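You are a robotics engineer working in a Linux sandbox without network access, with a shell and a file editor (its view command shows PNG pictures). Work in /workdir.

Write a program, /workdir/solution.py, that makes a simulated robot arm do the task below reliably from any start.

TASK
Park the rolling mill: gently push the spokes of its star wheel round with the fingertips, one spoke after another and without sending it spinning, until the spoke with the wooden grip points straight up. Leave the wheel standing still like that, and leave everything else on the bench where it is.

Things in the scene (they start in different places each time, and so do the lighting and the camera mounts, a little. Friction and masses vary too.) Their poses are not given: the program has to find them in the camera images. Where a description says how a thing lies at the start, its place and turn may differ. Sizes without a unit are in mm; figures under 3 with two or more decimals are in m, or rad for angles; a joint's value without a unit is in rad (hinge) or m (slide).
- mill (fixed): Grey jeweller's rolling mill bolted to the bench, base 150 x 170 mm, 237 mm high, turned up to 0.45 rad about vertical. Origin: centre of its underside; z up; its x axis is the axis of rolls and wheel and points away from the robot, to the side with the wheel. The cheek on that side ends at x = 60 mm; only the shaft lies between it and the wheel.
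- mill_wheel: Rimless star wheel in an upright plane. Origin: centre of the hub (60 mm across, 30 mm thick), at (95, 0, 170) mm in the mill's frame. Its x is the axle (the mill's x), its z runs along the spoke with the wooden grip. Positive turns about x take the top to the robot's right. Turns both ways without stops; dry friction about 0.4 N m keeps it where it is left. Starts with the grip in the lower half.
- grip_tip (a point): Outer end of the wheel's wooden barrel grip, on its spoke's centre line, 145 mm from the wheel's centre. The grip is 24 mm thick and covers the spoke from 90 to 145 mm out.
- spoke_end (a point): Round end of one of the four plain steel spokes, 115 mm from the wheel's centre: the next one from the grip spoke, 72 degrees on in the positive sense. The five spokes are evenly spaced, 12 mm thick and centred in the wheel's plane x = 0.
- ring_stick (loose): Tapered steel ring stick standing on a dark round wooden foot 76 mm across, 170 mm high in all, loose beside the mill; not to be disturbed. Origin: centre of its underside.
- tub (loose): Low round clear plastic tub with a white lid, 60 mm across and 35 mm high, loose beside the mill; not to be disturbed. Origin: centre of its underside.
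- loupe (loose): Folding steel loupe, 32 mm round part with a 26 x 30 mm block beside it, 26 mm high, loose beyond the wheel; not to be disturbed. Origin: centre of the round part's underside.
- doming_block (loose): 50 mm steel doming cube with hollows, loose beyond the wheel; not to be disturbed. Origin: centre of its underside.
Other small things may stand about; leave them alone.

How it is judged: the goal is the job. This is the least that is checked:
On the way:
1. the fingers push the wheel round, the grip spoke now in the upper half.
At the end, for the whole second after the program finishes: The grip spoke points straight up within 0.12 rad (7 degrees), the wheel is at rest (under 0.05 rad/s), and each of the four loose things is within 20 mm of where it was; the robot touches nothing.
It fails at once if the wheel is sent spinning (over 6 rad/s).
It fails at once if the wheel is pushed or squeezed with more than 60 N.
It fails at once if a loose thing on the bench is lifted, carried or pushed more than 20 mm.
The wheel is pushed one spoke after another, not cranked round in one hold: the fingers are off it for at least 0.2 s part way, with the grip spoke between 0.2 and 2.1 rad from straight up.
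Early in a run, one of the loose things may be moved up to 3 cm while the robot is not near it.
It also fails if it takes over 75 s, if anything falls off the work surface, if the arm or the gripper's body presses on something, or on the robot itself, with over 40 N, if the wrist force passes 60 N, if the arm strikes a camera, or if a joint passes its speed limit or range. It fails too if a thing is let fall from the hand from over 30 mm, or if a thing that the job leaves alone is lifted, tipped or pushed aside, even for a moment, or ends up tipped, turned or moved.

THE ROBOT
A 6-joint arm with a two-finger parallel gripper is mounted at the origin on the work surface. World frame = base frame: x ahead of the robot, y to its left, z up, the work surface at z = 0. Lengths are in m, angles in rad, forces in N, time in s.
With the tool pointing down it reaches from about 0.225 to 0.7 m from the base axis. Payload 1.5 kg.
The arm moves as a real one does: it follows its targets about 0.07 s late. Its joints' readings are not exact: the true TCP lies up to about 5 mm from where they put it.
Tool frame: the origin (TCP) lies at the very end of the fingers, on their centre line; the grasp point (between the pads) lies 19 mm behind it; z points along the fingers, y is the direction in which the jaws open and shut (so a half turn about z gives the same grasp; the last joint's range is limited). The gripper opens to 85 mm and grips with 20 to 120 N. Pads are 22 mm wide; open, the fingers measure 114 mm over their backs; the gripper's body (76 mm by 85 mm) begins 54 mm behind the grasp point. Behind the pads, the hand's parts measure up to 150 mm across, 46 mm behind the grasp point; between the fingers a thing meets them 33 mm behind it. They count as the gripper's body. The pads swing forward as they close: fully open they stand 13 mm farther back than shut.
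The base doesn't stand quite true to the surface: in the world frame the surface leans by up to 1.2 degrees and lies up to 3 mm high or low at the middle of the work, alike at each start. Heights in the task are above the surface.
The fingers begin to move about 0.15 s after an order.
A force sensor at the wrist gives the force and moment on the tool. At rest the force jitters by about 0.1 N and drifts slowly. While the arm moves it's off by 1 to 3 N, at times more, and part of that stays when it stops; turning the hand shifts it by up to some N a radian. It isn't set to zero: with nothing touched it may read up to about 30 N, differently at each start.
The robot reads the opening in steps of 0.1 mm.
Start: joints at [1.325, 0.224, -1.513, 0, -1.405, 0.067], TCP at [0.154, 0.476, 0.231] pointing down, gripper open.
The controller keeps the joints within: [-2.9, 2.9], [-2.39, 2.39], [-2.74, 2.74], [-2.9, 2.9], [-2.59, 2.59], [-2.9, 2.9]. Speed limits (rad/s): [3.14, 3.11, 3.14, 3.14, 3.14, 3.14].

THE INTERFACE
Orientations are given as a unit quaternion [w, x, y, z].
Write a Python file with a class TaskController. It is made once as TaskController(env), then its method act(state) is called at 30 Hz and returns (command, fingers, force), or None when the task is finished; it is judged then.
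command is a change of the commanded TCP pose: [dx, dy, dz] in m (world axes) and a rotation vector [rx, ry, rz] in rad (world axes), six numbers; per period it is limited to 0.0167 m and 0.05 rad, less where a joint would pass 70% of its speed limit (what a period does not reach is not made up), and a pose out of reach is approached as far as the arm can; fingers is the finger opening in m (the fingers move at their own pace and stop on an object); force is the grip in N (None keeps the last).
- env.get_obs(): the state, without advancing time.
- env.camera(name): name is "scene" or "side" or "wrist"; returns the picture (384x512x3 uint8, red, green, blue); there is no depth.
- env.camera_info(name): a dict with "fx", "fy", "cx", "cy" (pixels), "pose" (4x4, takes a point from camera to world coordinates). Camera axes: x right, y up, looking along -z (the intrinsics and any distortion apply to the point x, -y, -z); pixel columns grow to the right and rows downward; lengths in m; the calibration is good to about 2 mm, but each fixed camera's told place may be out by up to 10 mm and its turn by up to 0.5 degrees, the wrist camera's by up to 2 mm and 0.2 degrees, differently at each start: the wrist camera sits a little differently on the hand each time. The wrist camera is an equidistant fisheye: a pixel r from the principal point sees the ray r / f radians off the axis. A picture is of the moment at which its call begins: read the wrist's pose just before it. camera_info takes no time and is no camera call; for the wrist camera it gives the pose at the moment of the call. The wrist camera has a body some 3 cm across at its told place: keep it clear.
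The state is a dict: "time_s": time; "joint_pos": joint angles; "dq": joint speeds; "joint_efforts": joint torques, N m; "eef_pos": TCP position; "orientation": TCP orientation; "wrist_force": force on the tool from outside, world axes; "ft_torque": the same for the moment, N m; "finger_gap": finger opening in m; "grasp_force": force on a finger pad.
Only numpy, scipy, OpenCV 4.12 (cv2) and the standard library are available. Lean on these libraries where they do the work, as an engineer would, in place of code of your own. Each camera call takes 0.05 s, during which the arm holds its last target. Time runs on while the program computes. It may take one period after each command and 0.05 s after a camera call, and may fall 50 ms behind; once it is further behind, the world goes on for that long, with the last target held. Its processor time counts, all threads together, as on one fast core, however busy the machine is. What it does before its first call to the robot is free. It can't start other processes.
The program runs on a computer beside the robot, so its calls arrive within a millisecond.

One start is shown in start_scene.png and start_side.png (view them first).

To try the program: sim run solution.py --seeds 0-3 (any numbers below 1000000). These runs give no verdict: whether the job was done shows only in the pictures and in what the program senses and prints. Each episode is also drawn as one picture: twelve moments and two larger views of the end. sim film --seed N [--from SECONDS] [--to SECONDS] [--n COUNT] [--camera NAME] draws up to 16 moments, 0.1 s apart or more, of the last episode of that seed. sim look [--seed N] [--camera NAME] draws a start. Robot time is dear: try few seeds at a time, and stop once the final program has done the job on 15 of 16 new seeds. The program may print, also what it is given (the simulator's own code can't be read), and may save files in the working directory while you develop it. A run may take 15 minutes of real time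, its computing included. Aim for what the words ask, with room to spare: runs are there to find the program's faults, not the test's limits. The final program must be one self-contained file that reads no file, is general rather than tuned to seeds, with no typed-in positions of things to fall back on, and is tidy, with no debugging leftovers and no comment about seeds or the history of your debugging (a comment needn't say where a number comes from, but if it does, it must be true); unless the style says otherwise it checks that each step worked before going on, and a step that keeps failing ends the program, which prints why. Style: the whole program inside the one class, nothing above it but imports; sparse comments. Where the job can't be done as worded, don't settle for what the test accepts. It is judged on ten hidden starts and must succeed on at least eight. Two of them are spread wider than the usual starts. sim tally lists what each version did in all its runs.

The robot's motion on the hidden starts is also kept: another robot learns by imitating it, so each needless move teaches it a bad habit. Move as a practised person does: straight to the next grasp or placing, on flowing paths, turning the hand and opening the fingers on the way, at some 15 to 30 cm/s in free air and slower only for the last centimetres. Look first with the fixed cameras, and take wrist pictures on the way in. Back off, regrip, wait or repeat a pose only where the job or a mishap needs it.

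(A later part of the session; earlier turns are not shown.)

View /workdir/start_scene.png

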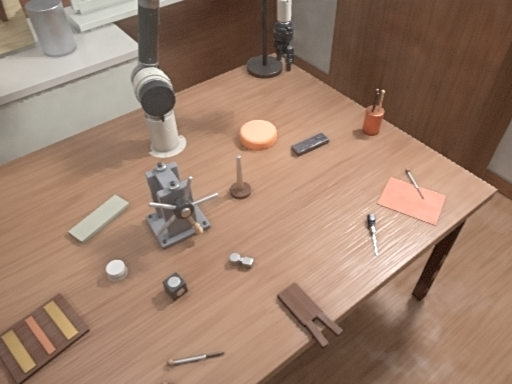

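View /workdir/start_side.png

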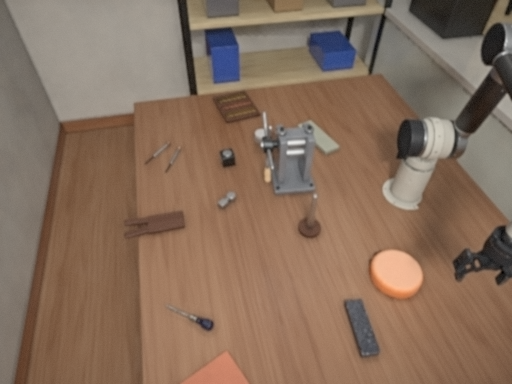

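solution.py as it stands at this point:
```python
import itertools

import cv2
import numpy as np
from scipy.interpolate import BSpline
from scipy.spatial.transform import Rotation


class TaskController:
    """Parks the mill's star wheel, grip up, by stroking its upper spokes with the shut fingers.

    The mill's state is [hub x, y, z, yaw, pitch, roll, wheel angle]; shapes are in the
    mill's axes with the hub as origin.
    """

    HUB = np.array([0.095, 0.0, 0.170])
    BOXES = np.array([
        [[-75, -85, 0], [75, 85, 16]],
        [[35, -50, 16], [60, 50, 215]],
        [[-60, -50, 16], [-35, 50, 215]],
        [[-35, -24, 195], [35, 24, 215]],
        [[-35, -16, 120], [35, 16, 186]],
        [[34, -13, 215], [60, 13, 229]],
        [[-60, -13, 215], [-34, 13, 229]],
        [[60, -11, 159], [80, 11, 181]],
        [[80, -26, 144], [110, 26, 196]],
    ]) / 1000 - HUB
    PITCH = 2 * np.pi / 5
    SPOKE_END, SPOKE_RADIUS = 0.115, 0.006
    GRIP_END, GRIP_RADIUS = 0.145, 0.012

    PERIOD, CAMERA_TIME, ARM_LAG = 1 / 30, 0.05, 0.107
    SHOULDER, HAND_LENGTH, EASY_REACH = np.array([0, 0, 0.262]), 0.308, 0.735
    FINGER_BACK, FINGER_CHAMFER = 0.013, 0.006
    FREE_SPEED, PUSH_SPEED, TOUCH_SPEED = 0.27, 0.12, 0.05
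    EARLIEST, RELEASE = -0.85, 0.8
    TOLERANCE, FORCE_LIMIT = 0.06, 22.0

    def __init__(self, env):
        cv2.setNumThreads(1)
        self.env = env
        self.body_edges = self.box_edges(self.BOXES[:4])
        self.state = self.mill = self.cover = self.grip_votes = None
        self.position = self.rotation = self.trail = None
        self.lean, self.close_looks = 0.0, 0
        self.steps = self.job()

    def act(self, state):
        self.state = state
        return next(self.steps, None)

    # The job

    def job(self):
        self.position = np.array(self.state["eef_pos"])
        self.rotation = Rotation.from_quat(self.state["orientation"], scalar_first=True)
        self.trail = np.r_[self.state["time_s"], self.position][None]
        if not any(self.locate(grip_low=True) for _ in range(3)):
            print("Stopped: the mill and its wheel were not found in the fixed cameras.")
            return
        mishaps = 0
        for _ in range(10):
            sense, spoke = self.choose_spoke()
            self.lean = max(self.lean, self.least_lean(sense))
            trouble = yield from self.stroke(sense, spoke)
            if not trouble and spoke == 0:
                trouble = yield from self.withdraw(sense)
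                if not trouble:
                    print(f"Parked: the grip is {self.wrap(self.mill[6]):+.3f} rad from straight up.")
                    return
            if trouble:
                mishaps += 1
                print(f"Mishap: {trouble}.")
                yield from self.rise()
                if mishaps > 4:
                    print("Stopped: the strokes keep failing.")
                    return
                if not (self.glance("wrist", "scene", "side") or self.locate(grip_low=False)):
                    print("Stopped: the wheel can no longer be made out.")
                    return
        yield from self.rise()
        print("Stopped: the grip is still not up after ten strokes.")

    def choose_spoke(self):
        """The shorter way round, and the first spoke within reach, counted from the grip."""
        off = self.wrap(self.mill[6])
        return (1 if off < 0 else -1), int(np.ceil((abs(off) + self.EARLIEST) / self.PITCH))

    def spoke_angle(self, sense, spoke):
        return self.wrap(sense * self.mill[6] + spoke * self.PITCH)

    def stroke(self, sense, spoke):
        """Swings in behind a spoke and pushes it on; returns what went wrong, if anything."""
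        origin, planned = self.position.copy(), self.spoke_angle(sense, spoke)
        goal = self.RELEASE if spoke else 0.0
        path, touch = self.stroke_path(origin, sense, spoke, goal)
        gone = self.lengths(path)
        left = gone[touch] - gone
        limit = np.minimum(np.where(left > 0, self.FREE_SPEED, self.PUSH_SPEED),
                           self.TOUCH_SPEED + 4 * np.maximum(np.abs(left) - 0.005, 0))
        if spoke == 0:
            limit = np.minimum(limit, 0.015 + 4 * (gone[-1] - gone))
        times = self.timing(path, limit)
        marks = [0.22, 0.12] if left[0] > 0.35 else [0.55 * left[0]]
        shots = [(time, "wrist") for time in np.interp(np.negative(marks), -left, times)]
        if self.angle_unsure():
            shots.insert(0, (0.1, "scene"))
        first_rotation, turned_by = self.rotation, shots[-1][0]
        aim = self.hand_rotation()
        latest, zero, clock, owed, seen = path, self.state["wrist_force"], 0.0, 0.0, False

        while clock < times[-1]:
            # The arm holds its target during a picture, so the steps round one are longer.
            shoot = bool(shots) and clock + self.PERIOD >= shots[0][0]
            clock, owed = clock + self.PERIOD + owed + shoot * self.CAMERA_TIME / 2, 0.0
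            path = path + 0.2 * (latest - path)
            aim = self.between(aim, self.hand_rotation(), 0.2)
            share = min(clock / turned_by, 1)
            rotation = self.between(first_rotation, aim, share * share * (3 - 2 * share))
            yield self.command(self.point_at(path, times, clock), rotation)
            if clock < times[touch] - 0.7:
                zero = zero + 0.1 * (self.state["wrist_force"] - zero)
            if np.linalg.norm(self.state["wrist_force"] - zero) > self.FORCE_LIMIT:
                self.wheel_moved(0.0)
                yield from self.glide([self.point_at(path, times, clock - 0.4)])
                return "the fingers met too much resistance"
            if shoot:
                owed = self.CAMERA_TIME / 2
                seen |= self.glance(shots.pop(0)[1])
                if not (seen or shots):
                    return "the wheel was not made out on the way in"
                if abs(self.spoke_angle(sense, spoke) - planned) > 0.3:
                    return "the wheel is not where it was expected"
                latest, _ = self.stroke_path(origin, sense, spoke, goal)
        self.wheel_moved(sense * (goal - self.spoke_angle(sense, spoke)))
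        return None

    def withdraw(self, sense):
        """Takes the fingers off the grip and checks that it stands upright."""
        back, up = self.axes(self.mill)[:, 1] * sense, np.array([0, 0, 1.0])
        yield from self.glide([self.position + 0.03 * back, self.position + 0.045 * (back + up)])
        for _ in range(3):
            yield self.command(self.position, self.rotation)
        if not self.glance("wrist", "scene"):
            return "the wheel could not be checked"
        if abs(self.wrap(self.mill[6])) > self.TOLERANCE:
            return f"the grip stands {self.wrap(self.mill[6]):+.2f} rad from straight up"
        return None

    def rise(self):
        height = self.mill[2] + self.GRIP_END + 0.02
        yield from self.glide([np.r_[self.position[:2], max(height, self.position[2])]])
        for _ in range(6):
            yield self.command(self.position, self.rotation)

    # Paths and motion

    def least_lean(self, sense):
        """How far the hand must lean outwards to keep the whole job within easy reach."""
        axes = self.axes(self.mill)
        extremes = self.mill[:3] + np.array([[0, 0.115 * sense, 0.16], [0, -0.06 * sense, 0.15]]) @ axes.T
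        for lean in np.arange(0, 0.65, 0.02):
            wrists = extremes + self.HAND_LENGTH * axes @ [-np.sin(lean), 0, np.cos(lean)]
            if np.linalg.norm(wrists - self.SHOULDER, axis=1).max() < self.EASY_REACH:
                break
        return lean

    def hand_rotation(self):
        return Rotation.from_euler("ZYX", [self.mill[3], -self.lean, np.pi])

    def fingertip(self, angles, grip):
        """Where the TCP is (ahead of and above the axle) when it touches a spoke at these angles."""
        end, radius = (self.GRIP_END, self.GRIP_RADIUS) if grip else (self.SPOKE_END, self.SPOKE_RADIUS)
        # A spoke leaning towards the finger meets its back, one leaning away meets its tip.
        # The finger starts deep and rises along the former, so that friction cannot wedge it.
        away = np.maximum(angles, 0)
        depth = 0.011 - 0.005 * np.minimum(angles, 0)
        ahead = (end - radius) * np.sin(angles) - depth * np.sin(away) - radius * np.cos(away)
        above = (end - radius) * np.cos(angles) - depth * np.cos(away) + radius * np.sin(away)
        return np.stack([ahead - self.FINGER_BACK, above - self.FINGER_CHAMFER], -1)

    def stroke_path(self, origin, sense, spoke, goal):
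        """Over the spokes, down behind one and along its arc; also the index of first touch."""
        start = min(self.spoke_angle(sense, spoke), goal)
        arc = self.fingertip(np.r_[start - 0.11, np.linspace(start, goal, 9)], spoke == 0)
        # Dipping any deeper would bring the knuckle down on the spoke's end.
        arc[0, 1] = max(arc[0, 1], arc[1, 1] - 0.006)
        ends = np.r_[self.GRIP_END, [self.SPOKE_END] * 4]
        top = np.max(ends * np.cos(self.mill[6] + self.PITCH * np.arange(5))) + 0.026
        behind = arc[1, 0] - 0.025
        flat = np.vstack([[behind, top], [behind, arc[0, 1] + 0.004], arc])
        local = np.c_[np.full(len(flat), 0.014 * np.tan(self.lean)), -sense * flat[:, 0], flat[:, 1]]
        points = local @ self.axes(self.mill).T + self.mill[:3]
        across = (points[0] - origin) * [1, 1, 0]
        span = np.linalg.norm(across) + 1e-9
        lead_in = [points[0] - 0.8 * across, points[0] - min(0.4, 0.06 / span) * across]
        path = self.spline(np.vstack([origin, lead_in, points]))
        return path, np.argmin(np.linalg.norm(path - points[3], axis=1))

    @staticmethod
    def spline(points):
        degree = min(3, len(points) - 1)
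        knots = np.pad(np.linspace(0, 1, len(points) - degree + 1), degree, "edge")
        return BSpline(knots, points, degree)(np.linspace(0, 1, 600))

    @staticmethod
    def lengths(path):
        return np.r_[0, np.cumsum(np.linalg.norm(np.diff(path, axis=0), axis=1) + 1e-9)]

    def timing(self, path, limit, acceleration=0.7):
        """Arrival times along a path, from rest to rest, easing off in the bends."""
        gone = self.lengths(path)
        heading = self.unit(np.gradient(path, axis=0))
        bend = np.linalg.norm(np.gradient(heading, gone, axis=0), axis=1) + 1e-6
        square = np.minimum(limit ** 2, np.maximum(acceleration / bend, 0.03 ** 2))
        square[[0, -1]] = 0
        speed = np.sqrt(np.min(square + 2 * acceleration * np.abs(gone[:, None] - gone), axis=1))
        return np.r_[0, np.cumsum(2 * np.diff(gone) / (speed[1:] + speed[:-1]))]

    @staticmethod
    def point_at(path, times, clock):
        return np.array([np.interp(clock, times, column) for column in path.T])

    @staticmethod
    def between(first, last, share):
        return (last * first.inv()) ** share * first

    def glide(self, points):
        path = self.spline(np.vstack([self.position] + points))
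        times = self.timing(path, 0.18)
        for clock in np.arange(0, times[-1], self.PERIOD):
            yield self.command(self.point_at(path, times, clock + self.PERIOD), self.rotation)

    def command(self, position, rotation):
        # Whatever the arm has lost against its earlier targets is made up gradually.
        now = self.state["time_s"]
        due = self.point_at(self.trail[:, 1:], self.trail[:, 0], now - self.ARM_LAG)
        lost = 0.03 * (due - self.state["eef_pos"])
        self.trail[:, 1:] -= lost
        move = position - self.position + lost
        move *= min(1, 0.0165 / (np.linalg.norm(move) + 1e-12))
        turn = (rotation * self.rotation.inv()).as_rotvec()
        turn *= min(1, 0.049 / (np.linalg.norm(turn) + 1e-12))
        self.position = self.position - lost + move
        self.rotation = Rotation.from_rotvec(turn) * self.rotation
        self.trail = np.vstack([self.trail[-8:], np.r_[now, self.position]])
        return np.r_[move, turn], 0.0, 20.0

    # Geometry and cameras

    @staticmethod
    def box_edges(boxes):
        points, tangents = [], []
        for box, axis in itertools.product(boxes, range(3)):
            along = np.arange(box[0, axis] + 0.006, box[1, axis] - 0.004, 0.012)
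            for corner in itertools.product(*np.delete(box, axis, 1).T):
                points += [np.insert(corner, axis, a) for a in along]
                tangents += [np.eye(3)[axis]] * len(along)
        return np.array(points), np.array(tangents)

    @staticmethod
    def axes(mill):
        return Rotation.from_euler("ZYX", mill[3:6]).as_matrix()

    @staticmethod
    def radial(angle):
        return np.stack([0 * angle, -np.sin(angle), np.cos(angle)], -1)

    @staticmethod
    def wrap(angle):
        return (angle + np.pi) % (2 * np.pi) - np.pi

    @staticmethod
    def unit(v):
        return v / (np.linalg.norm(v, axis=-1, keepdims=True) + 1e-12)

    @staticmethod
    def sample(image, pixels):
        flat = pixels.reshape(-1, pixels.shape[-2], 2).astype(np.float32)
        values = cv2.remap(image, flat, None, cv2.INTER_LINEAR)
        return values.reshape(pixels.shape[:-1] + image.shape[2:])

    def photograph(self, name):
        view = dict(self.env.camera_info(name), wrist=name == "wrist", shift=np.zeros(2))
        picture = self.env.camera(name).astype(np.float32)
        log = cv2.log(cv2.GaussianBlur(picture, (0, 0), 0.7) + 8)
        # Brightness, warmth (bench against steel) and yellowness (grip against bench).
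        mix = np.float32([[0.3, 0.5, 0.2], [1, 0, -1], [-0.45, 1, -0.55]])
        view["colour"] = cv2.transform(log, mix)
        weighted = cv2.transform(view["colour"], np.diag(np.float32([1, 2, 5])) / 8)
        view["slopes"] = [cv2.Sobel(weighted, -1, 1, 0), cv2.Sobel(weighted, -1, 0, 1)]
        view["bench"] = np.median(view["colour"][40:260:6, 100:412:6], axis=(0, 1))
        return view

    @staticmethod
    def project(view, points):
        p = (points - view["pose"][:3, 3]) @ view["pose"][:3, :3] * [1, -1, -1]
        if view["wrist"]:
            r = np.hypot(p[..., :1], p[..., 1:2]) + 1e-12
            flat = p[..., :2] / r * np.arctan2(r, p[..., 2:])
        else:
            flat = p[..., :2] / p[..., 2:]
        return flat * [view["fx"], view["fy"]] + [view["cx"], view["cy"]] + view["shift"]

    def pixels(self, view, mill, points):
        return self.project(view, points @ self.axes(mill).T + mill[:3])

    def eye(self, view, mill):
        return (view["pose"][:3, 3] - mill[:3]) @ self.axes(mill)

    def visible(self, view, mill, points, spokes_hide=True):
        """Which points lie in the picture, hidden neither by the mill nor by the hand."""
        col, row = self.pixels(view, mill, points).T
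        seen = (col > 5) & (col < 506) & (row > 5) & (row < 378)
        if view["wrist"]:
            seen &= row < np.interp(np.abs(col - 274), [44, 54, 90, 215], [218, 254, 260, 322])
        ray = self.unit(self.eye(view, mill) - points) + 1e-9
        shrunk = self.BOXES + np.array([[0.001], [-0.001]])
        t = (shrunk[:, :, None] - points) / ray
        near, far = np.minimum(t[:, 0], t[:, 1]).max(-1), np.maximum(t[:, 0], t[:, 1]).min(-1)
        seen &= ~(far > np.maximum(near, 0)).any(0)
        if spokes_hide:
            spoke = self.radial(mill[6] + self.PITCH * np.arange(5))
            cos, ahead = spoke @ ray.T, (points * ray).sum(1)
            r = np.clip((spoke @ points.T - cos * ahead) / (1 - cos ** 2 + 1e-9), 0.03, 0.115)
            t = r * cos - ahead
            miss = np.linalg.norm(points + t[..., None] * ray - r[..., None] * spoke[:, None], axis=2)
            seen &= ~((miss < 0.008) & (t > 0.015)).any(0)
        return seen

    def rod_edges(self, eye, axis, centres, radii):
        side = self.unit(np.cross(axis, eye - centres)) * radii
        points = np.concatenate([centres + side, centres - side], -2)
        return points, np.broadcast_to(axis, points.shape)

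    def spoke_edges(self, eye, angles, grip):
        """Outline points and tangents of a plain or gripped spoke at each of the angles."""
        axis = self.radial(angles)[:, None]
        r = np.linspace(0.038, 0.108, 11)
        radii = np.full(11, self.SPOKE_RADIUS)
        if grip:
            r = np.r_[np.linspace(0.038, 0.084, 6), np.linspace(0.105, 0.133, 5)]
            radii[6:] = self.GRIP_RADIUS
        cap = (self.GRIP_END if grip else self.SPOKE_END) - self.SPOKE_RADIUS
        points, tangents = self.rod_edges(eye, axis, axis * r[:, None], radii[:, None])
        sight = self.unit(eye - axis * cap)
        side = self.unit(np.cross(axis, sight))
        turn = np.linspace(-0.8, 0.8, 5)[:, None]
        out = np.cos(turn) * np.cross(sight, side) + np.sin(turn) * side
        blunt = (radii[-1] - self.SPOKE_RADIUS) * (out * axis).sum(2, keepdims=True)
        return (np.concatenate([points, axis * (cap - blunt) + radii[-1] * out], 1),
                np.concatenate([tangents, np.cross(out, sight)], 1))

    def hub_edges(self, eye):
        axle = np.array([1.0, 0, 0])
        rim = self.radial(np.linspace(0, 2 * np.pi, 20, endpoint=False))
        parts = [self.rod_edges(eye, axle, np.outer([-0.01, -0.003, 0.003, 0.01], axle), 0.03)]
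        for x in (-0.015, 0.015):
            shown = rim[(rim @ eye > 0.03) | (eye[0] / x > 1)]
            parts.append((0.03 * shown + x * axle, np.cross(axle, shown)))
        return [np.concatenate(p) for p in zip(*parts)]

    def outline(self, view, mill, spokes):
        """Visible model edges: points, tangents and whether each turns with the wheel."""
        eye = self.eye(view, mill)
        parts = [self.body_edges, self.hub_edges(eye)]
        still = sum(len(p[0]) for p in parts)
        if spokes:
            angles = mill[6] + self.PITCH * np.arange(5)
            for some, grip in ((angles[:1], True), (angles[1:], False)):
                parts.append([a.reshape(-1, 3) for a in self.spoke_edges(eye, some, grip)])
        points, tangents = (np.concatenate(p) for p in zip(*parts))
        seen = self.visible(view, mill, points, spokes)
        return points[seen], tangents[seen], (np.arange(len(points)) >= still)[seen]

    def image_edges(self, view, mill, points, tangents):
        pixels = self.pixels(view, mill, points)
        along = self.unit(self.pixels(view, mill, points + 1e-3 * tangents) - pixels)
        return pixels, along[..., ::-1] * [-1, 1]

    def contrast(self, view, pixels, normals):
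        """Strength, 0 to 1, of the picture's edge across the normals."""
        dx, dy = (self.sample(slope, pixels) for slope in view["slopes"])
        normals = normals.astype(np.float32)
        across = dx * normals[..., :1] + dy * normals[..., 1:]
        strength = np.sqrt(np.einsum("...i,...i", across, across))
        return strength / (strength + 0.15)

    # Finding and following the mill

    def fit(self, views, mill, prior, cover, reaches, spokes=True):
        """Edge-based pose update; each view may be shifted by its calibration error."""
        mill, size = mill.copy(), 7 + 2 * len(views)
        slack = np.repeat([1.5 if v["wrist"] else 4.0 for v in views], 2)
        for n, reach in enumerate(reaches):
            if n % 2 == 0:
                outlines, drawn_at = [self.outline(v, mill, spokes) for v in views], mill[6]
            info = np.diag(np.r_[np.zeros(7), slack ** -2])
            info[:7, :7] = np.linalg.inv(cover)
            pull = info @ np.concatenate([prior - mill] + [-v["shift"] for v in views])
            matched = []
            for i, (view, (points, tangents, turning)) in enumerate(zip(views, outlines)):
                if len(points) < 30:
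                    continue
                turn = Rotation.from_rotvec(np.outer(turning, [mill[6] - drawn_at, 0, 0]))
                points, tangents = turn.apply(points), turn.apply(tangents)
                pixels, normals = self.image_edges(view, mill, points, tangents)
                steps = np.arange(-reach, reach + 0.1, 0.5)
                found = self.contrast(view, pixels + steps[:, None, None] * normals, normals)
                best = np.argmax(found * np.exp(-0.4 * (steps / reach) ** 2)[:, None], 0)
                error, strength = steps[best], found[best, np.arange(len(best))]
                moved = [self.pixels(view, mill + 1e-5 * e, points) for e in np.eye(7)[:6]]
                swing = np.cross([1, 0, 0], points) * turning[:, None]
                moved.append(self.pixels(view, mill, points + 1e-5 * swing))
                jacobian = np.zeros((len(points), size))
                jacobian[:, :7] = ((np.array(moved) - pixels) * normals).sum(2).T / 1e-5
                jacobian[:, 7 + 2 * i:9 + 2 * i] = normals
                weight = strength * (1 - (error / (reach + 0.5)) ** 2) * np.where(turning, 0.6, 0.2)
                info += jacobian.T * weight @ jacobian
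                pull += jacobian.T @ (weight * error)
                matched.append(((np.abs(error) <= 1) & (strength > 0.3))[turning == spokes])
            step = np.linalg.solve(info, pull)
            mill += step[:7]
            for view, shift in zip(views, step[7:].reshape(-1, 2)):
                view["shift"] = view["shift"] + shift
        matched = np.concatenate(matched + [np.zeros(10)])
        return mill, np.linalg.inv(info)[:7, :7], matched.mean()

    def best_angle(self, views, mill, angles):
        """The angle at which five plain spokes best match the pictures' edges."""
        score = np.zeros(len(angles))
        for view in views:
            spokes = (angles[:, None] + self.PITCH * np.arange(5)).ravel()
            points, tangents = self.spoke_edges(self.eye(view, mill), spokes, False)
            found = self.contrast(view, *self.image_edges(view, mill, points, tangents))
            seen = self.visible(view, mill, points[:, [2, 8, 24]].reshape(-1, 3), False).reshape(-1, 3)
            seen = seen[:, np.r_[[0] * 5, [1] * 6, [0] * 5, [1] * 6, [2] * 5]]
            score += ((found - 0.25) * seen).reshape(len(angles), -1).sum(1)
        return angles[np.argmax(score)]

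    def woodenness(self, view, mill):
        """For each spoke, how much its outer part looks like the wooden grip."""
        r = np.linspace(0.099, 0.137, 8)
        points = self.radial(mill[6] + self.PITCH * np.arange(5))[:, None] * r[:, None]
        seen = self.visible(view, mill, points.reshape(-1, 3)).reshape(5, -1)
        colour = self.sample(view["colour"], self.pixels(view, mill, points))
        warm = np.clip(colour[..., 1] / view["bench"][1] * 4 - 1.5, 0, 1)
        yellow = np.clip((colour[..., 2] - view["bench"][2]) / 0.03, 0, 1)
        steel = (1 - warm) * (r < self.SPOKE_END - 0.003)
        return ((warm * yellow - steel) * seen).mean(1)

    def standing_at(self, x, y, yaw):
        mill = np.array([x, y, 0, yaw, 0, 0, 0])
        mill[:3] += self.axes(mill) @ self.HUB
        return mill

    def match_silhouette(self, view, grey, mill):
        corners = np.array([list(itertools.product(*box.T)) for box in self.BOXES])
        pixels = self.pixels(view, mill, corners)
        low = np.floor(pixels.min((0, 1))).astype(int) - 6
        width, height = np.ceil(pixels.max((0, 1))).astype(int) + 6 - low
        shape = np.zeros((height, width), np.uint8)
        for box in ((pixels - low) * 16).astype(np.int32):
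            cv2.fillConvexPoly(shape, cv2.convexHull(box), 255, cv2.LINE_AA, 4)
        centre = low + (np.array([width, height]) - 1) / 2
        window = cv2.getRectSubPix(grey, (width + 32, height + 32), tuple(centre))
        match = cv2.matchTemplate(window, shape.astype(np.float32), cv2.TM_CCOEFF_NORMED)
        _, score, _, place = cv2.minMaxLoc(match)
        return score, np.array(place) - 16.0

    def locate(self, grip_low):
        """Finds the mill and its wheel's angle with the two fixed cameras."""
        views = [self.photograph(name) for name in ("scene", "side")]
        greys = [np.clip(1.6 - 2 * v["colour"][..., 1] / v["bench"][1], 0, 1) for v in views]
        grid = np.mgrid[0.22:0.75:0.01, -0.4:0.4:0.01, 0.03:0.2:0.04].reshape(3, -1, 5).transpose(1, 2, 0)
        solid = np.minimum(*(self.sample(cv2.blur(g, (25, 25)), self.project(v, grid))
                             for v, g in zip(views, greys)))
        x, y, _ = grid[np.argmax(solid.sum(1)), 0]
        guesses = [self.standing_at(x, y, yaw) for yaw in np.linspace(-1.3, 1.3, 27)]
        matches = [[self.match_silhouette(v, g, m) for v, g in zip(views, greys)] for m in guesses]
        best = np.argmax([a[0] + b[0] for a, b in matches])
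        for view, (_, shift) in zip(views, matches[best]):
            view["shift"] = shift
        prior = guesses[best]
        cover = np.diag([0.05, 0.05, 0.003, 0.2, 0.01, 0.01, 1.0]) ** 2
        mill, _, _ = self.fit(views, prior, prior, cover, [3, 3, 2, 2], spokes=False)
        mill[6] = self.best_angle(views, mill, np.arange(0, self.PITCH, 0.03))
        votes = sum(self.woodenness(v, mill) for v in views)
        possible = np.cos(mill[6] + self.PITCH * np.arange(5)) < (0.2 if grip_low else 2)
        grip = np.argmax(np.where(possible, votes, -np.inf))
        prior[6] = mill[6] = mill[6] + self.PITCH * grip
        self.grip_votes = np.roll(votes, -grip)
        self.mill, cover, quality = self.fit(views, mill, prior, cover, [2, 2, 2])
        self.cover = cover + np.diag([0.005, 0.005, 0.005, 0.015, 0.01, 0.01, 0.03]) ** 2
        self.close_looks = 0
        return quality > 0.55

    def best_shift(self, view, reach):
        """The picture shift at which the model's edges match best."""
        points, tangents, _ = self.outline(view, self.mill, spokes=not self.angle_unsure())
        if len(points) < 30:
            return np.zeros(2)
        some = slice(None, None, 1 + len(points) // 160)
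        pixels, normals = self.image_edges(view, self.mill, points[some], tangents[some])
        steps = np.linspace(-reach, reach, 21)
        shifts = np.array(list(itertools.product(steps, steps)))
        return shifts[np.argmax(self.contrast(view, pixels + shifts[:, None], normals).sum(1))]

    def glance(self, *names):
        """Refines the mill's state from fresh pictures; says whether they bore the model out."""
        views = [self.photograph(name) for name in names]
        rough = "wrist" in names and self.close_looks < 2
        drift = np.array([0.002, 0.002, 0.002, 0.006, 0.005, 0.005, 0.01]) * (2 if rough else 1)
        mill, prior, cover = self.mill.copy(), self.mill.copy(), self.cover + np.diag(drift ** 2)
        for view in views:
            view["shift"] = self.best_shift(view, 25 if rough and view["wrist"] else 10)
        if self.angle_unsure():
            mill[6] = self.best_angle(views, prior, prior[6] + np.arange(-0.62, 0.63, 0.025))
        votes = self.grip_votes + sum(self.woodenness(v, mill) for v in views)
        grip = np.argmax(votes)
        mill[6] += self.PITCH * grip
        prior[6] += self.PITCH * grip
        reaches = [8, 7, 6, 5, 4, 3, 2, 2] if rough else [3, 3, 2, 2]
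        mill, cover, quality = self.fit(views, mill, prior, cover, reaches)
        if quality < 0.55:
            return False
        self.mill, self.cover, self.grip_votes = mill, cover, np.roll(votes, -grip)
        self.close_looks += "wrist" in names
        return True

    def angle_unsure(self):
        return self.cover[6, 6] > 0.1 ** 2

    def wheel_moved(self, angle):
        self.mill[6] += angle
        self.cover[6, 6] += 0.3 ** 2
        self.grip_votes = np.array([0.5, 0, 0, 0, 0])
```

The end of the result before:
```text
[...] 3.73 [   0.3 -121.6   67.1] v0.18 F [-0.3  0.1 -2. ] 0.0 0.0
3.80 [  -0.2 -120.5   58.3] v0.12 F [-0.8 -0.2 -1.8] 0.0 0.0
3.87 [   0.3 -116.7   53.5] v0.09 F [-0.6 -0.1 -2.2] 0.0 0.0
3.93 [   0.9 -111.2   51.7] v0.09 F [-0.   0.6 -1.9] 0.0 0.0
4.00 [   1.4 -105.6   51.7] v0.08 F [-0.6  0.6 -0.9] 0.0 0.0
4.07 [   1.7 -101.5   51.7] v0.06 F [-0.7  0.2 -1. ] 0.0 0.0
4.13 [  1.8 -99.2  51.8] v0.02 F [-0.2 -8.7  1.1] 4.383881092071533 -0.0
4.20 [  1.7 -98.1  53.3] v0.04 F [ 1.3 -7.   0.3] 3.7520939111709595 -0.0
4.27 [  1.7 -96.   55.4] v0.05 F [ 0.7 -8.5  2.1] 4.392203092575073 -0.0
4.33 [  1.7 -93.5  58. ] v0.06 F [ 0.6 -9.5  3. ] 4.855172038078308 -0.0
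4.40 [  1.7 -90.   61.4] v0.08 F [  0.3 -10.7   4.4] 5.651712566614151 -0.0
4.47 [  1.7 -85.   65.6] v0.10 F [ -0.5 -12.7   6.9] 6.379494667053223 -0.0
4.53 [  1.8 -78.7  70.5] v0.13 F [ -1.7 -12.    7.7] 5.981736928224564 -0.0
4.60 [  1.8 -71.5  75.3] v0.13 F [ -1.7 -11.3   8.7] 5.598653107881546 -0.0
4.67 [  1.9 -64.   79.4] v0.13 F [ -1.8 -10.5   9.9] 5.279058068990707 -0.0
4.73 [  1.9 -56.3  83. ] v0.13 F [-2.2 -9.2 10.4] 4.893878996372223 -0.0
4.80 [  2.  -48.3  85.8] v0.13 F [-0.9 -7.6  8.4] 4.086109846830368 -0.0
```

```bash
cd /workdir; python3 - <<'E'
s=open('solution.py').read()
def rep(a,b):
    global s
    assert s.count(a)==1,a
    s=s.replace(a,b)
rep("depth = 0.011 - 0.005 * np.minimum(angles, 0)","depth = 0.009 - 0.012 * np.minimum(angles, 0)")
rep("arc[1, 1] - 0.006)","arc[1, 1] - 0.005)")
rep("-0.85, 0.8\n","-0.78, 0.85\n")
rep("np.array([0.002, 0.002, 0.002, 0.006, 0.005, 0.005, 0.01]) * (2 if rough else 1)","np.r_[[0.004 if rough else 0.002] * 3, 0.008, 0.003, 0.003, 0.015]")
open('solution.py','w').write(s)
E
sed -i 's/2.1,2.12/2.03,2.05/; s/2.1,-2.12/2.03,-2.05/' dev/clear.py; python3 dev/clear.py | sed -n '1,5p'; cat solution.py
```

```text
(0.6, 0) 0 1.6 lean 0.00 1 -0.34 len0.78 sp22 box31 | 0 -0.41 len0.28 sp20 box31
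(0.6, 0) 0 2.03 lean 0.00 1 -0.77 len0.83 sp21 box31 | 0 -0.41 len0.28 sp20 box31
(0.6, 0) 0 2.05 lean 0.00 2 0.46 len0.71 sp28 box31 | 1 -0.41 len0.24 sp19 box31 | 0 -0.41 len0.28 sp20 box31
(0.6, 0) 0 2.7 lean 0.00 2 -0.19 len0.77 sp22 box31 | 1 -0.41 len0.24 sp19 box31 | 0 -0.41 len0.28 sp20 box31
(0.6, 0) 0 3.1 lean 0.00 2 -0.59 len0.80 sp22 box31 | 1 -0.41 len0.24 sp19 box31 | 0 -0.41 len0.28 sp20 box31
import itertools

import cv2
import numpy as np
from scipy.interpolate import BSpline
from scipy.spatial.transform import Rotation


class TaskController:
    """Parks the mill's star wheel, grip up, by stroking its upper spokes with the shut fingers.

    The mill's state is [hub x, y, z, yaw, pitch, roll, wheel angle]; shapes are in the
    mill's axes with the hub as origin.
    """

    HUB = np.array([0.095, 0.0, 0.170])
    BOXES = np.array([
        [[-75, -85, 0], [75, 85, 16]],
        [[35, -50, 16], [60, 50, 215]],
        [[-60, -50, 16], [-35, 50, 215]],
        [[-35, -24, 195], [35, 24, 215]],
        [[-35, -16, 120], [35, 16, 186]],
        [[34, -13, 215], [60, 13, 229]],
        [[-60, -13, 215], [-34, 13, 229]],
        [[60, -11, 159], [80, 11, 181]],
        [[80, -26, 144], [110, 26, 196]],
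    ]) / 1000 - HUB
    PITCH = 2 * np.pi / 5
    SPOKE_END, SPOKE_RADIUS = 0.115, 0.006
    GRIP_END, GRIP_RADIUS = 0.145, 0.012

    PERIOD, CAMERA_TIME, ARM_LAG = 1 / 30, 0.05, 0.107
    SHOULDER, HAND_LENGTH, EASY_REACH = np.array([0, 0, 0.262]), 0.308, 0.735
    FINGER_BACK, FINGER_CHAMFER = 0.013, 0.006
    FREE_SPEED, PUSH_SPEED, TOUCH_SPEED = 0.27, 0.12, 0.05
    EARLIEST, RELEASE = -0.78, 0.85
    TOLERANCE, FORCE_LIMIT = 0.06, 22.0

    def __init__(self, env):
        cv2.setNumThreads(1)
        self.env = env
        self.body_edges = self.box_edges(self.BOXES[:4])
        self.state = self.mill = self.cover = self.grip_votes = None
        self.position = self.rotation = self.trail = None
        self.lean, self.close_looks = 0.0, 0
        self.steps = self.job()

    def act(self, state):
        self.state = state
        return next(self.steps, None)

    # The job

    def job(self):
        self.position = np.array(self.state["eef_pos"])
        self.rotation = Rotation.from_quat(self.state["orientation"], scalar_first=True)
        self.trail = np.r_[self.state["time_s"], self.position][None]
        if not any(self.locate(grip_low=True) for _ in range(3)):
            print("Stopped: the mill and its wheel were not found in the fixed cameras.")
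            return
        mishaps = 0
        for _ in range(10):
            sense, spoke = self.choose_spoke()
            self.lean = max(self.lean, self.least_lean(sense))
            trouble = yield from self.stroke(sense, spoke)
            if not trouble and spoke == 0:
                trouble = yield from self.withdraw(sense)
                if not trouble:
                    print(f"Parked: the grip is {self.wrap(self.mill[6]):+.3f} rad from straight up.")
                    return
            if trouble:
                mishaps += 1
                print(f"Mishap: {trouble}.")
                yield from self.rise()
                if mishaps > 4:
                    print("Stopped: the strokes keep failing.")
                    return
                if not (self.glance("wrist", "scene", "side") or self.locate(grip_low=False)):
                    print("Stopped: the wheel can no longer be made out.")
                    return
        yield from self.rise()
        print("Stopped: the grip is still not up after ten strokes.")

    def choose_spoke(self):
        """The shorter way round, and the first spoke within reach, counted from the grip."""
        off = self.wrap(self.mill[6])
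        return (1 if off < 0 else -1), int(np.ceil((abs(off) + self.EARLIEST) / self.PITCH))

    def spoke_angle(self, sense, spoke):
        return self.wrap(sense * self.mill[6] + spoke * self.PITCH)

    def stroke(self, sense, spoke):
        """Swings in behind a spoke and pushes it on; returns what went wrong, if anything."""
        origin, planned = self.position.copy(), self.spoke_angle(sense, spoke)
        goal = self.RELEASE if spoke else 0.0
        path, touch = self.stroke_path(origin, sense, spoke, goal)
        gone = self.lengths(path)
        left = gone[touch] - gone
        limit = np.minimum(np.where(left > 0, self.FREE_SPEED, self.PUSH_SPEED),
                           self.TOUCH_SPEED + 4 * np.maximum(np.abs(left) - 0.005, 0))
        if spoke == 0:
            limit = np.minimum(limit, 0.015 + 4 * (gone[-1] - gone))
        times = self.timing(path, limit)
        marks = [0.22, 0.12] if left[0] > 0.35 else [0.55 * left[0]]
        shots = [(time, "wrist") for time in np.interp(np.negative(marks), -left, times)]
        if self.angle_unsure():
            shots.insert(0, (0.1, "scene"))
        first_rotation, turned_by = self.rotation, shots[-1][0]
        aim = self.hand_rotation()
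        latest, zero, clock, owed, seen = path, self.state["wrist_force"], 0.0, 0.0, False

        while clock < times[-1]:
            # The arm holds its target during a picture, so the steps round one are longer.
            shoot = bool(shots) and clock + self.PERIOD >= shots[0][0]
            clock, owed = clock + self.PERIOD + owed + shoot * self.CAMERA_TIME / 2, 0.0
            path = path + 0.2 * (latest - path)
            aim = self.between(aim, self.hand_rotation(), 0.2)
            share = min(clock / turned_by, 1)
            rotation = self.between(first_rotation, aim, share * share * (3 - 2 * share))
            yield self.command(self.point_at(path, times, clock), rotation)
            if clock < times[touch] - 0.7:
                zero = zero + 0.1 * (self.state["wrist_force"] - zero)
            if np.linalg.norm(self.state["wrist_force"] - zero) > self.FORCE_LIMIT:
                self.wheel_moved(0.0)
                yield from self.glide([self.point_at(path, times, clock - 0.4)])
                return "the fingers met too much resistance"
            if shoot:
                owed = self.CAMERA_TIME / 2
                seen |= self.glance(shots.pop(0)[1])
                if not (seen or shots):
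                    return "the wheel was not made out on the way in"
                if abs(self.spoke_angle(sense, spoke) - planned) > 0.3:
                    return "the wheel is not where it was expected"
                latest, _ = self.stroke_path(origin, sense, spoke, goal)
        self.wheel_moved(sense * (goal - self.spoke_angle(sense, spoke)))
        return None

    def withdraw(self, sense):
        """Takes the fingers off the grip and checks that it stands upright."""
        back, up = self.axes(self.mill)[:, 1] * sense, np.array([0, 0, 1.0])
        yield from self.glide([self.position + 0.03 * back, self.position + 0.045 * (back + up)])
        for _ in range(3):
            yield self.command(self.position, self.rotation)
        if not self.glance("wrist", "scene"):
            return "the wheel could not be checked"
        if abs(self.wrap(self.mill[6])) > self.TOLERANCE:
            return f"the grip stands {self.wrap(self.mill[6]):+.2f} rad from straight up"
        return None

    def rise(self):
        height = self.mill[2] + self.GRIP_END + 0.02
        yield from self.glide([np.r_[self.position[:2], max(height, self.position[2])]])
        for _ in range(6):
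            yield self.command(self.position, self.rotation)

    # Paths and motion

    def least_lean(self, sense):
        """How far the hand must lean outwards to keep the whole job within easy reach."""
        axes = self.axes(self.mill)
        extremes = self.mill[:3] + np.array([[0, 0.115 * sense, 0.16], [0, -0.06 * sense, 0.15]]) @ axes.T
        for lean in np.arange(0, 0.65, 0.02):
            wrists = extremes + self.HAND_LENGTH * axes @ [-np.sin(lean), 0, np.cos(lean)]
            if np.linalg.norm(wrists - self.SHOULDER, axis=1).max() < self.EASY_REACH:
                break
        return lean

    def hand_rotation(self):
        return Rotation.from_euler("ZYX", [self.mill[3], -self.lean, np.pi])

    def fingertip(self, angles, grip):
        """Where the TCP is (ahead of and above the axle) when it touches a spoke at these angles."""
        end, radius = (self.GRIP_END, self.GRIP_RADIUS) if grip else (self.SPOKE_END, self.SPOKE_RADIUS)
        # A spoke leaning towards the finger meets its back, one leaning away meets its tip.
        # The finger starts deep and rises along the former, so that friction cannot wedge it.
        away = np.maximum(angles, 0)
        depth = 0.009 - 0.012 * np.minimum(angles, 0)
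        ahead = (end - radius) * np.sin(angles) - depth * np.sin(away) - radius * np.cos(away)
        above = (end - radius) * np.cos(angles) - depth * np.cos(away) + radius * np.sin(away)
        return np.stack([ahead - self.FINGER_BACK, above - self.FINGER_CHAMFER], -1)

    def stroke_path(self, origin, sense, spoke, goal):
        """Over the spokes, down behind one and along its arc; also the index of first touch."""
        start = min(self.spoke_angle(sense, spoke), goal)
        arc = self.fingertip(np.r_[start - 0.11, np.linspace(start, goal, 9)], spoke == 0)
        # Dipping any deeper would bring the knuckle down on the spoke's end.
        arc[0, 1] = max(arc[0, 1], arc[1, 1] - 0.005)
        ends = np.r_[self.GRIP_END, [self.SPOKE_END] * 4]
        top = np.max(ends * np.cos(self.mill[6] + self.PITCH * np.arange(5))) + 0.026
        behind = arc[1, 0] - 0.025
        flat = np.vstack([[behind, top], [behind, arc[0, 1] + 0.004], arc])
        local = np.c_[np.full(len(flat), 0.014 * np.tan(self.lean)), -sense * flat[:, 0], flat[:, 1]]
        points = local @ self.axes(self.mill).T + self.mill[:3]
        across = (points[0] - origin) * [1, 1, 0]
        span = np.linalg.norm(across) + 1e-9
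        lead_in = [points[0] - 0.8 * across, points[0] - min(0.4, 0.06 / span) * across]
        path = self.spline(np.vstack([origin, lead_in, points]))
        return path, np.argmin(np.linalg.norm(path - points[3], axis=1))

    @staticmethod
    def spline(points):
        degree = min(3, len(points) - 1)
        knots = np.pad(np.linspace(0, 1, len(points) - degree + 1), degree, "edge")
        return BSpline(knots, points, degree)(np.linspace(0, 1, 600))

    @staticmethod
    def lengths(path):
        return np.r_[0, np.cumsum(np.linalg.norm(np.diff(path, axis=0), axis=1) + 1e-9)]

    def timing(self, path, limit, acceleration=0.7):
        """Arrival times along a path, from rest to rest, easing off in the bends."""
        gone = self.lengths(path)
        heading = self.unit(np.gradient(path, axis=0))
        bend = np.linalg.norm(np.gradient(heading, gone, axis=0), axis=1) + 1e-6
        square = np.minimum(limit ** 2, np.maximum(acceleration / bend, 0.03 ** 2))
        square[[0, -1]] = 0
        speed = np.sqrt(np.min(square + 2 * acceleration * np.abs(gone[:, None] - gone), axis=1))
        return np.r_[0, np.cumsum(2 * np.diff(gone) / (speed[1:] + speed[:-1]))]

    @staticmethod
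    def point_at(path, times, clock):
        return np.array([np.interp(clock, times, column) for column in path.T])

    @staticmethod
    def between(first, last, share):
        return (last * first.inv()) ** share * first

    def glide(self, points):
        path = self.spline(np.vstack([self.position] + points))
        times = self.timing(path, 0.18)
        for clock in np.arange(0, times[-1], self.PERIOD):
            yield self.command(self.point_at(path, times, clock + self.PERIOD), self.rotation)

    def command(self, position, rotation):
        # Whatever the arm has lost against its earlier targets is made up gradually.
        now = self.state["time_s"]
        due = self.point_at(self.trail[:, 1:], self.trail[:, 0], now - self.ARM_LAG)
        lost = 0.03 * (due - self.state["eef_pos"])
        self.trail[:, 1:] -= lost
        move = position - self.position + lost
        move *= min(1, 0.0165 / (np.linalg.norm(move) + 1e-12))
        turn = (rotation * self.rotation.inv()).as_rotvec()
        turn *= min(1, 0.049 / (np.linalg.norm(turn) + 1e-12))
        self.position = self.position - lost + move
        self.rotation = Rotation.from_rotvec(turn) * self.rotation
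        self.trail = np.vstack([self.trail[-8:], np.r_[now, self.position]])
        return np.r_[move, turn], 0.0, 20.0

    # Geometry and cameras

    @staticmethod
    def box_edges(boxes):
        points, tangents = [], []
        for box, axis in itertools.product(boxes, range(3)):
            along = np.arange(box[0, axis] + 0.006, box[1, axis] - 0.004, 0.012)
            for corner in itertools.product(*np.delete(box, axis, 1).T):
                points += [np.insert(corner, axis, a) for a in along]
                tangents += [np.eye(3)[axis]] * len(along)
        return np.array(points), np.array(tangents)

    @staticmethod
    def axes(mill):
        return Rotation.from_euler("ZYX", mill[3:6]).as_matrix()

    @staticmethod
    def radial(angle):
        return np.stack([0 * angle, -np.sin(angle), np.cos(angle)], -1)

    @staticmethod
    def wrap(angle):
        return (angle + np.pi) % (2 * np.pi) - np.pi

    @staticmethod
    def unit(v):
        return v / (np.linalg.norm(v, axis=-1, keepdims=True) + 1e-12)

    @staticmethod
    def sample(image, pixels):
        flat = pixels.reshape(-1, pixels.shape[-2], 2).astype(np.float32)
        values = cv2.remap(image, flat, None, cv2.INTER_LINEAR)
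        return values.reshape(pixels.shape[:-1] + image.shape[2:])

    def photograph(self, name):
        view = dict(self.env.camera_info(name), wrist=name == "wrist", shift=np.zeros(2))
        picture = self.env.camera(name).astype(np.float32)
        log = cv2.log(cv2.GaussianBlur(picture, (0, 0), 0.7) + 8)
        # Brightness, warmth (bench against steel) and yellowness (grip against bench).
        mix = np.float32([[0.3, 0.5, 0.2], [1, 0, -1], [-0.45, 1, -0.55]])
        view["colour"] = cv2.transform(log, mix)
        weighted = cv2.transform(view["colour"], np.diag(np.float32([1, 2, 5])) / 8)
        view["slopes"] = [cv2.Sobel(weighted, -1, 1, 0), cv2.Sobel(weighted, -1, 0, 1)]
        view["bench"] = np.median(view["colour"][40:260:6, 100:412:6], axis=(0, 1))
        return view

    @staticmethod
    def project(view, points):
        p = (points - view["pose"][:3, 3]) @ view["pose"][:3, :3] * [1, -1, -1]
        if view["wrist"]:
            r = np.hypot(p[..., :1], p[..., 1:2]) + 1e-12
            flat = p[..., :2] / r * np.arctan2(r, p[..., 2:])
        else:
            flat = p[..., :2] / p[..., 2:]
        return flat * [view["fx"], view["fy"]] + [view["cx"], view["cy"]] + view["shift"]

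    def pixels(self, view, mill, points):
        return self.project(view, points @ self.axes(mill).T + mill[:3])

    def eye(self, view, mill):
        return (view["pose"][:3, 3] - mill[:3]) @ self.axes(mill)

    def visible(self, view, mill, points, spokes_hide=True):
        """Which points lie in the picture, hidden neither by the mill nor by the hand."""
        col, row = self.pixels(view, mill, points).T
        seen = (col > 5) & (col < 506) & (row > 5) & (row < 378)
        if view["wrist"]:
            seen &= row < np.interp(np.abs(col - 274), [44, 54, 90, 215], [218, 254, 260, 322])
        ray = self.unit(self.eye(view, mill) - points) + 1e-9
        shrunk = self.BOXES + np.array([[0.001], [-0.001]])
        t = (shrunk[:, :, None] - points) / ray
        near, far = np.minimum(t[:, 0], t[:, 1]).max(-1), np.maximum(t[:, 0], t[:, 1]).min(-1)
        seen &= ~(far > np.maximum(near, 0)).any(0)
        if spokes_hide:
            spoke = self.radial(mill[6] + self.PITCH * np.arange(5))
            cos, ahead = spoke @ ray.T, (points * ray).sum(1)
            r = np.clip((spoke @ points.T - cos * ahead) / (1 - cos ** 2 + 1e-9), 0.03, 0.115)
            t = r * cos - ahead
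            miss = np.linalg.norm(points + t[..., None] * ray - r[..., None] * spoke[:, None], axis=2)
            seen &= ~((miss < 0.008) & (t > 0.015)).any(0)
        return seen

    def rod_edges(self, eye, axis, centres, radii):
        side = self.unit(np.cross(axis, eye - centres)) * radii
        points = np.concatenate([centres + side, centres - side], -2)
        return points, np.broadcast_to(axis, points.shape)

    def spoke_edges(self, eye, angles, grip):
        """Outline points and tangents of a plain or gripped spoke at each of the angles."""
        axis = self.radial(angles)[:, None]
        r = np.linspace(0.038, 0.108, 11)
        radii = np.full(11, self.SPOKE_RADIUS)
        if grip:
            r = np.r_[np.linspace(0.038, 0.084, 6), np.linspace(0.105, 0.133, 5)]
            radii[6:] = self.GRIP_RADIUS
        cap = (self.GRIP_END if grip else self.SPOKE_END) - self.SPOKE_RADIUS
        points, tangents = self.rod_edges(eye, axis, axis * r[:, None], radii[:, None])
        sight = self.unit(eye - axis * cap)
        side = self.unit(np.cross(axis, sight))
        turn = np.linspace(-0.8, 0.8, 5)[:, None]
        out = np.cos(turn) * np.cross(sight, side) + np.sin(turn) * side
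        blunt = (radii[-1] - self.SPOKE_RADIUS) * (out * axis).sum(2, keepdims=True)
        return (np.concatenate([points, axis * (cap - blunt) + radii[-1] * out], 1),
                np.concatenate([tangents, np.cross(out, sight)], 1))

    def hub_edges(self, eye):
        axle = np.array([1.0, 0, 0])
        rim = self.radial(np.linspace(0, 2 * np.pi, 20, endpoint=False))
        parts = [self.rod_edges(eye, axle, np.outer([-0.01, -0.003, 0.003, 0.01], axle), 0.03)]
        for x in (-0.015, 0.015):
            shown = rim[(rim @ eye > 0.03) | (eye[0] / x > 1)]
            parts.append((0.03 * shown + x * axle, np.cross(axle, shown)))
        return [np.concatenate(p) for p in zip(*parts)]

    def outline(self, view, mill, spokes):
        """Visible model edges: points, tangents and whether each turns with the wheel."""
        eye = self.eye(view, mill)
        parts = [self.body_edges, self.hub_edges(eye)]
        still = sum(len(p[0]) for p in parts)
        if spokes:
            angles = mill[6] + self.PITCH * np.arange(5)
            for some, grip in ((angles[:1], True), (angles[1:], False)):
                parts.append([a.reshape(-1, 3) for a in self.spoke_edges(eye, some, grip)])
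        points, tangents = (np.concatenate(p) for p in zip(*parts))
        seen = self.visible(view, mill, points, spokes)
        return points[seen], tangents[seen], (np.arange(len(points)) >= still)[seen]

    def image_edges(self, view, mill, points, tangents):
        pixels = self.pixels(view, mill, points)
        along = self.unit(self.pixels(view, mill, points + 1e-3 * tangents) - pixels)
        return pixels, along[..., ::-1] * [-1, 1]

    def contrast(self, view, pixels, normals):
        """Strength, 0 to 1, of the picture's edge across the normals."""
        dx, dy = (self.sample(slope, pixels) for slope in view["slopes"])
        normals = normals.astype(np.float32)
        across = dx * normals[..., :1] + dy * normals[..., 1:]
        strength = np.sqrt(np.einsum("...i,...i", across, across))
        return strength / (strength + 0.15)

    # Finding and following the mill

    def fit(self, views, mill, prior, cover, reaches, spokes=True):
        """Edge-based pose update; each view may be shifted by its calibration error."""
        mill, size = mill.copy(), 7 + 2 * len(views)
        slack = np.repeat([1.5 if v["wrist"] else 4.0 for v in views], 2)
        for n, reach in enumerate(reaches):
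            if n % 2 == 0:
                outlines, drawn_at = [self.outline(v, mill, spokes) for v in views], mill[6]
            info = np.diag(np.r_[np.zeros(7), slack ** -2])
            info[:7, :7] = np.linalg.inv(cover)
            pull = info @ np.concatenate([prior - mill] + [-v["shift"] for v in views])
            matched = []
            for i, (view, (points, tangents, turning)) in enumerate(zip(views, outlines)):
                if len(points) < 30:
                    continue
                turn = Rotation.from_rotvec(np.outer(turning, [mill[6] - drawn_at, 0, 0]))
                points, tangents = turn.apply(points), turn.apply(tangents)
                pixels, normals = self.image_edges(view, mill, points, tangents)
                steps = np.arange(-reach, reach + 0.1, 0.5)
                found = self.contrast(view, pixels + steps[:, None, None] * normals, normals)
                best = np.argmax(found * np.exp(-0.4 * (steps / reach) ** 2)[:, None], 0)
                error, strength = steps[best], found[best, np.arange(len(best))]
                moved = [self.pixels(view, mill + 1e-5 * e, points) for e in np.eye(7)[:6]]
                swing = np.cross([1, 0, 0], points) * turning[:, None]
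                moved.append(self.pixels(view, mill, points + 1e-5 * swing))
                jacobian = np.zeros((len(points), size))
                jacobian[:, :7] = ((np.array(moved) - pixels) * normals).sum(2).T / 1e-5
                jacobian[:, 7 + 2 * i:9 + 2 * i] = normals
                weight = strength * (1 - (error / (reach + 0.5)) ** 2) * np.where(turning, 0.6, 0.2)
                info += jacobian.T * weight @ jacobian
                pull += jacobian.T @ (weight * error)
                matched.append(((np.abs(error) <= 1) & (strength > 0.3))[turning == spokes])
            step = np.linalg.solve(info, pull)
            mill += step[:7]
            for view, shift in zip(views, step[7:].reshape(-1, 2)):
                view["shift"] = view["shift"] + shift
        matched = np.concatenate(matched + [np.zeros(10)])
        return mill, np.linalg.inv(info)[:7, :7], matched.mean()

    def best_angle(self, views, mill, angles):
        """The angle at which five plain spokes best match the pictures' edges."""
        score = np.zeros(len(angles))
        for view in views:
            spokes = (angles[:, None] + self.PITCH * np.arange(5)).ravel()
            points, tangents = self.spoke_edges(self.eye(view, mill), spokes, False)
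            found = self.contrast(view, *self.image_edges(view, mill, points, tangents))
            seen = self.visible(view, mill, points[:, [2, 8, 24]].reshape(-1, 3), False).reshape(-1, 3)
            seen = seen[:, np.r_[[0] * 5, [1] * 6, [0] * 5, [1] * 6, [2] * 5]]
            score += ((found - 0.25) * seen).reshape(len(angles), -1).sum(1)
        return angles[np.argmax(score)]

    def woodenness(self, view, mill):
        """For each spoke, how much its outer part looks like the wooden grip."""
        r = np.linspace(0.099, 0.137, 8)
        points = self.radial(mill[6] + self.PITCH * np.arange(5))[:, None] * r[:, None]
        seen = self.visible(view, mill, points.reshape(-1, 3)).reshape(5, -1)
        colour = self.sample(view["colour"], self.pixels(view, mill, points))
        warm = np.clip(colour[..., 1] / view["bench"][1] * 4 - 1.5, 0, 1)
        yellow = np.clip((colour[..., 2] - view["bench"][2]) / 0.03, 0, 1)
        steel = (1 - warm) * (r < self.SPOKE_END - 0.003)
        return ((warm * yellow - steel) * seen).mean(1)

    def standing_at(self, x, y, yaw):
        mill = np.array([x, y, 0, yaw, 0, 0, 0])
        mill[:3] += self.axes(mill) @ self.HUB
        return mill

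    def match_silhouette(self, view, grey, mill):
        corners = np.array([list(itertools.product(*box.T)) for box in self.BOXES])
        pixels = self.pixels(view, mill, corners)
        low = np.floor(pixels.min((0, 1))).astype(int) - 6
        width, height = np.ceil(pixels.max((0, 1))).astype(int) + 6 - low
        shape = np.zeros((height, width), np.uint8)
        for box in ((pixels - low) * 16).astype(np.int32):
            cv2.fillConvexPoly(shape, cv2.convexHull(box), 255, cv2.LINE_AA, 4)
        centre = low + (np.array([width, height]) - 1) / 2
        window = cv2.getRectSubPix(grey, (width + 32, height + 32), tuple(centre))
        match = cv2.matchTemplate(window, shape.astype(np.float32), cv2.TM_CCOEFF_NORMED)
        _, score, _, place = cv2.minMaxLoc(match)
        return score, np.array(place) - 16.0

    def locate(self, grip_low):
        """Finds the mill and its wheel's angle with the two fixed cameras."""
        views = [self.photograph(name) for name in ("scene", "side")]
        greys = [np.clip(1.6 - 2 * v["colour"][..., 1] / v["bench"][1], 0, 1) for v in views]
        grid = np.mgrid[0.22:0.75:0.01, -0.4:0.4:0.01, 0.03:0.2:0.04].reshape(3, -1, 5).transpose(1, 2, 0)
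        solid = np.minimum(*(self.sample(cv2.blur(g, (25, 25)), self.project(v, grid))
                             for v, g in zip(views, greys)))
        x, y, _ = grid[np.argmax(solid.sum(1)), 0]
        guesses = [self.standing_at(x, y, yaw) for yaw in np.linspace(-1.3, 1.3, 27)]
        matches = [[self.match_silhouette(v, g, m) for v, g in zip(views, greys)] for m in guesses]
        best = np.argmax([a[0] + b[0] for a, b in matches])
        for view, (_, shift) in zip(views, matches[best]):
            view["shift"] = shift
        prior = guesses[best]
        cover = np.diag([0.05, 0.05, 0.003, 0.2, 0.01, 0.01, 1.0]) ** 2
        mill, _, _ = self.fit(views, prior, prior, cover, [3, 3, 2, 2], spokes=False)
        mill[6] = self.best_angle(views, mill, np.arange(0, self.PITCH, 0.03))
        votes = sum(self.woodenness(v, mill) for v in views)
        possible = np.cos(mill[6] + self.PITCH * np.arange(5)) < (0.2 if grip_low else 2)
        grip = np.argmax(np.where(possible, votes, -np.inf))
        prior[6] = mill[6] = mill[6] + self.PITCH * grip
        self.grip_votes = np.roll(votes, -grip)
        self.mill, cover, quality = self.fit(views, mill, prior, cover, [2, 2, 2])
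        self.cover = cover + np.diag([0.005, 0.005, 0.005, 0.015, 0.01, 0.01, 0.03]) ** 2
        self.close_looks = 0
        return quality > 0.55

    def best_shift(self, view, reach):
        """The picture shift at which the model's edges match best."""
        points, tangents, _ = self.outline(view, self.mill, spokes=not self.angle_unsure())
        if len(points) < 30:
            return np.zeros(2)
        some = slice(None, None, 1 + len(points) // 160)
        pixels, normals = self.image_edges(view, self.mill, points[some], tangents[some])
        steps = np.linspace(-reach, reach, 21)
        shifts = np.array(list(itertools.product(steps, steps)))
        return shifts[np.argmax(self.contrast(view, pixels + shifts[:, None], normals).sum(1))]

    def glance(self, *names):
        """Refines the mill's state from fresh pictures; says whether they bore the model out."""
        views = [self.photograph(name) for name in names]
        rough = "wrist" in names and self.close_looks < 2
        drift = np.r_[[0.004 if rough else 0.002] * 3, 0.008, 0.003, 0.003, 0.015]
        mill, prior, cover = self.mill.copy(), self.mill.copy(), self.cover + np.diag(drift ** 2)
        for view in views:
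            view["shift"] = self.best_shift(view, 25 if rough and view["wrist"] else 10)
        if self.angle_unsure():
            mill[6] = self.best_angle(views, prior, prior[6] + np.arange(-0.62, 0.63, 0.025))
        votes = self.grip_votes + sum(self.woodenness(v, mill) for v in views)
        grip = np.argmax(votes)
        mill[6] += self.PITCH * grip
        prior[6] += self.PITCH * grip
        reaches = [8, 7, 6, 5, 4, 3, 2, 2] if rough else [3, 3, 2, 2]
        mill, cover, quality = self.fit(views, mill, prior, cover, reaches)
        if quality < 0.55:
            return False
        self.mill, self.cover, self.grip_votes = mill, cover, np.roll(votes, -grip)
        self.close_looks += "wrist" in names
        return True

    def angle_unsure(self):
        return self.cover[6, 6] > 0.1 ** 2

    def wheel_moved(self, angle):
        self.mill[6] += angle
        self.cover[6, 6] += 0.3 ** 2
        self.grip_votes = np.array([0.5, 0, 0, 0, 0])
```

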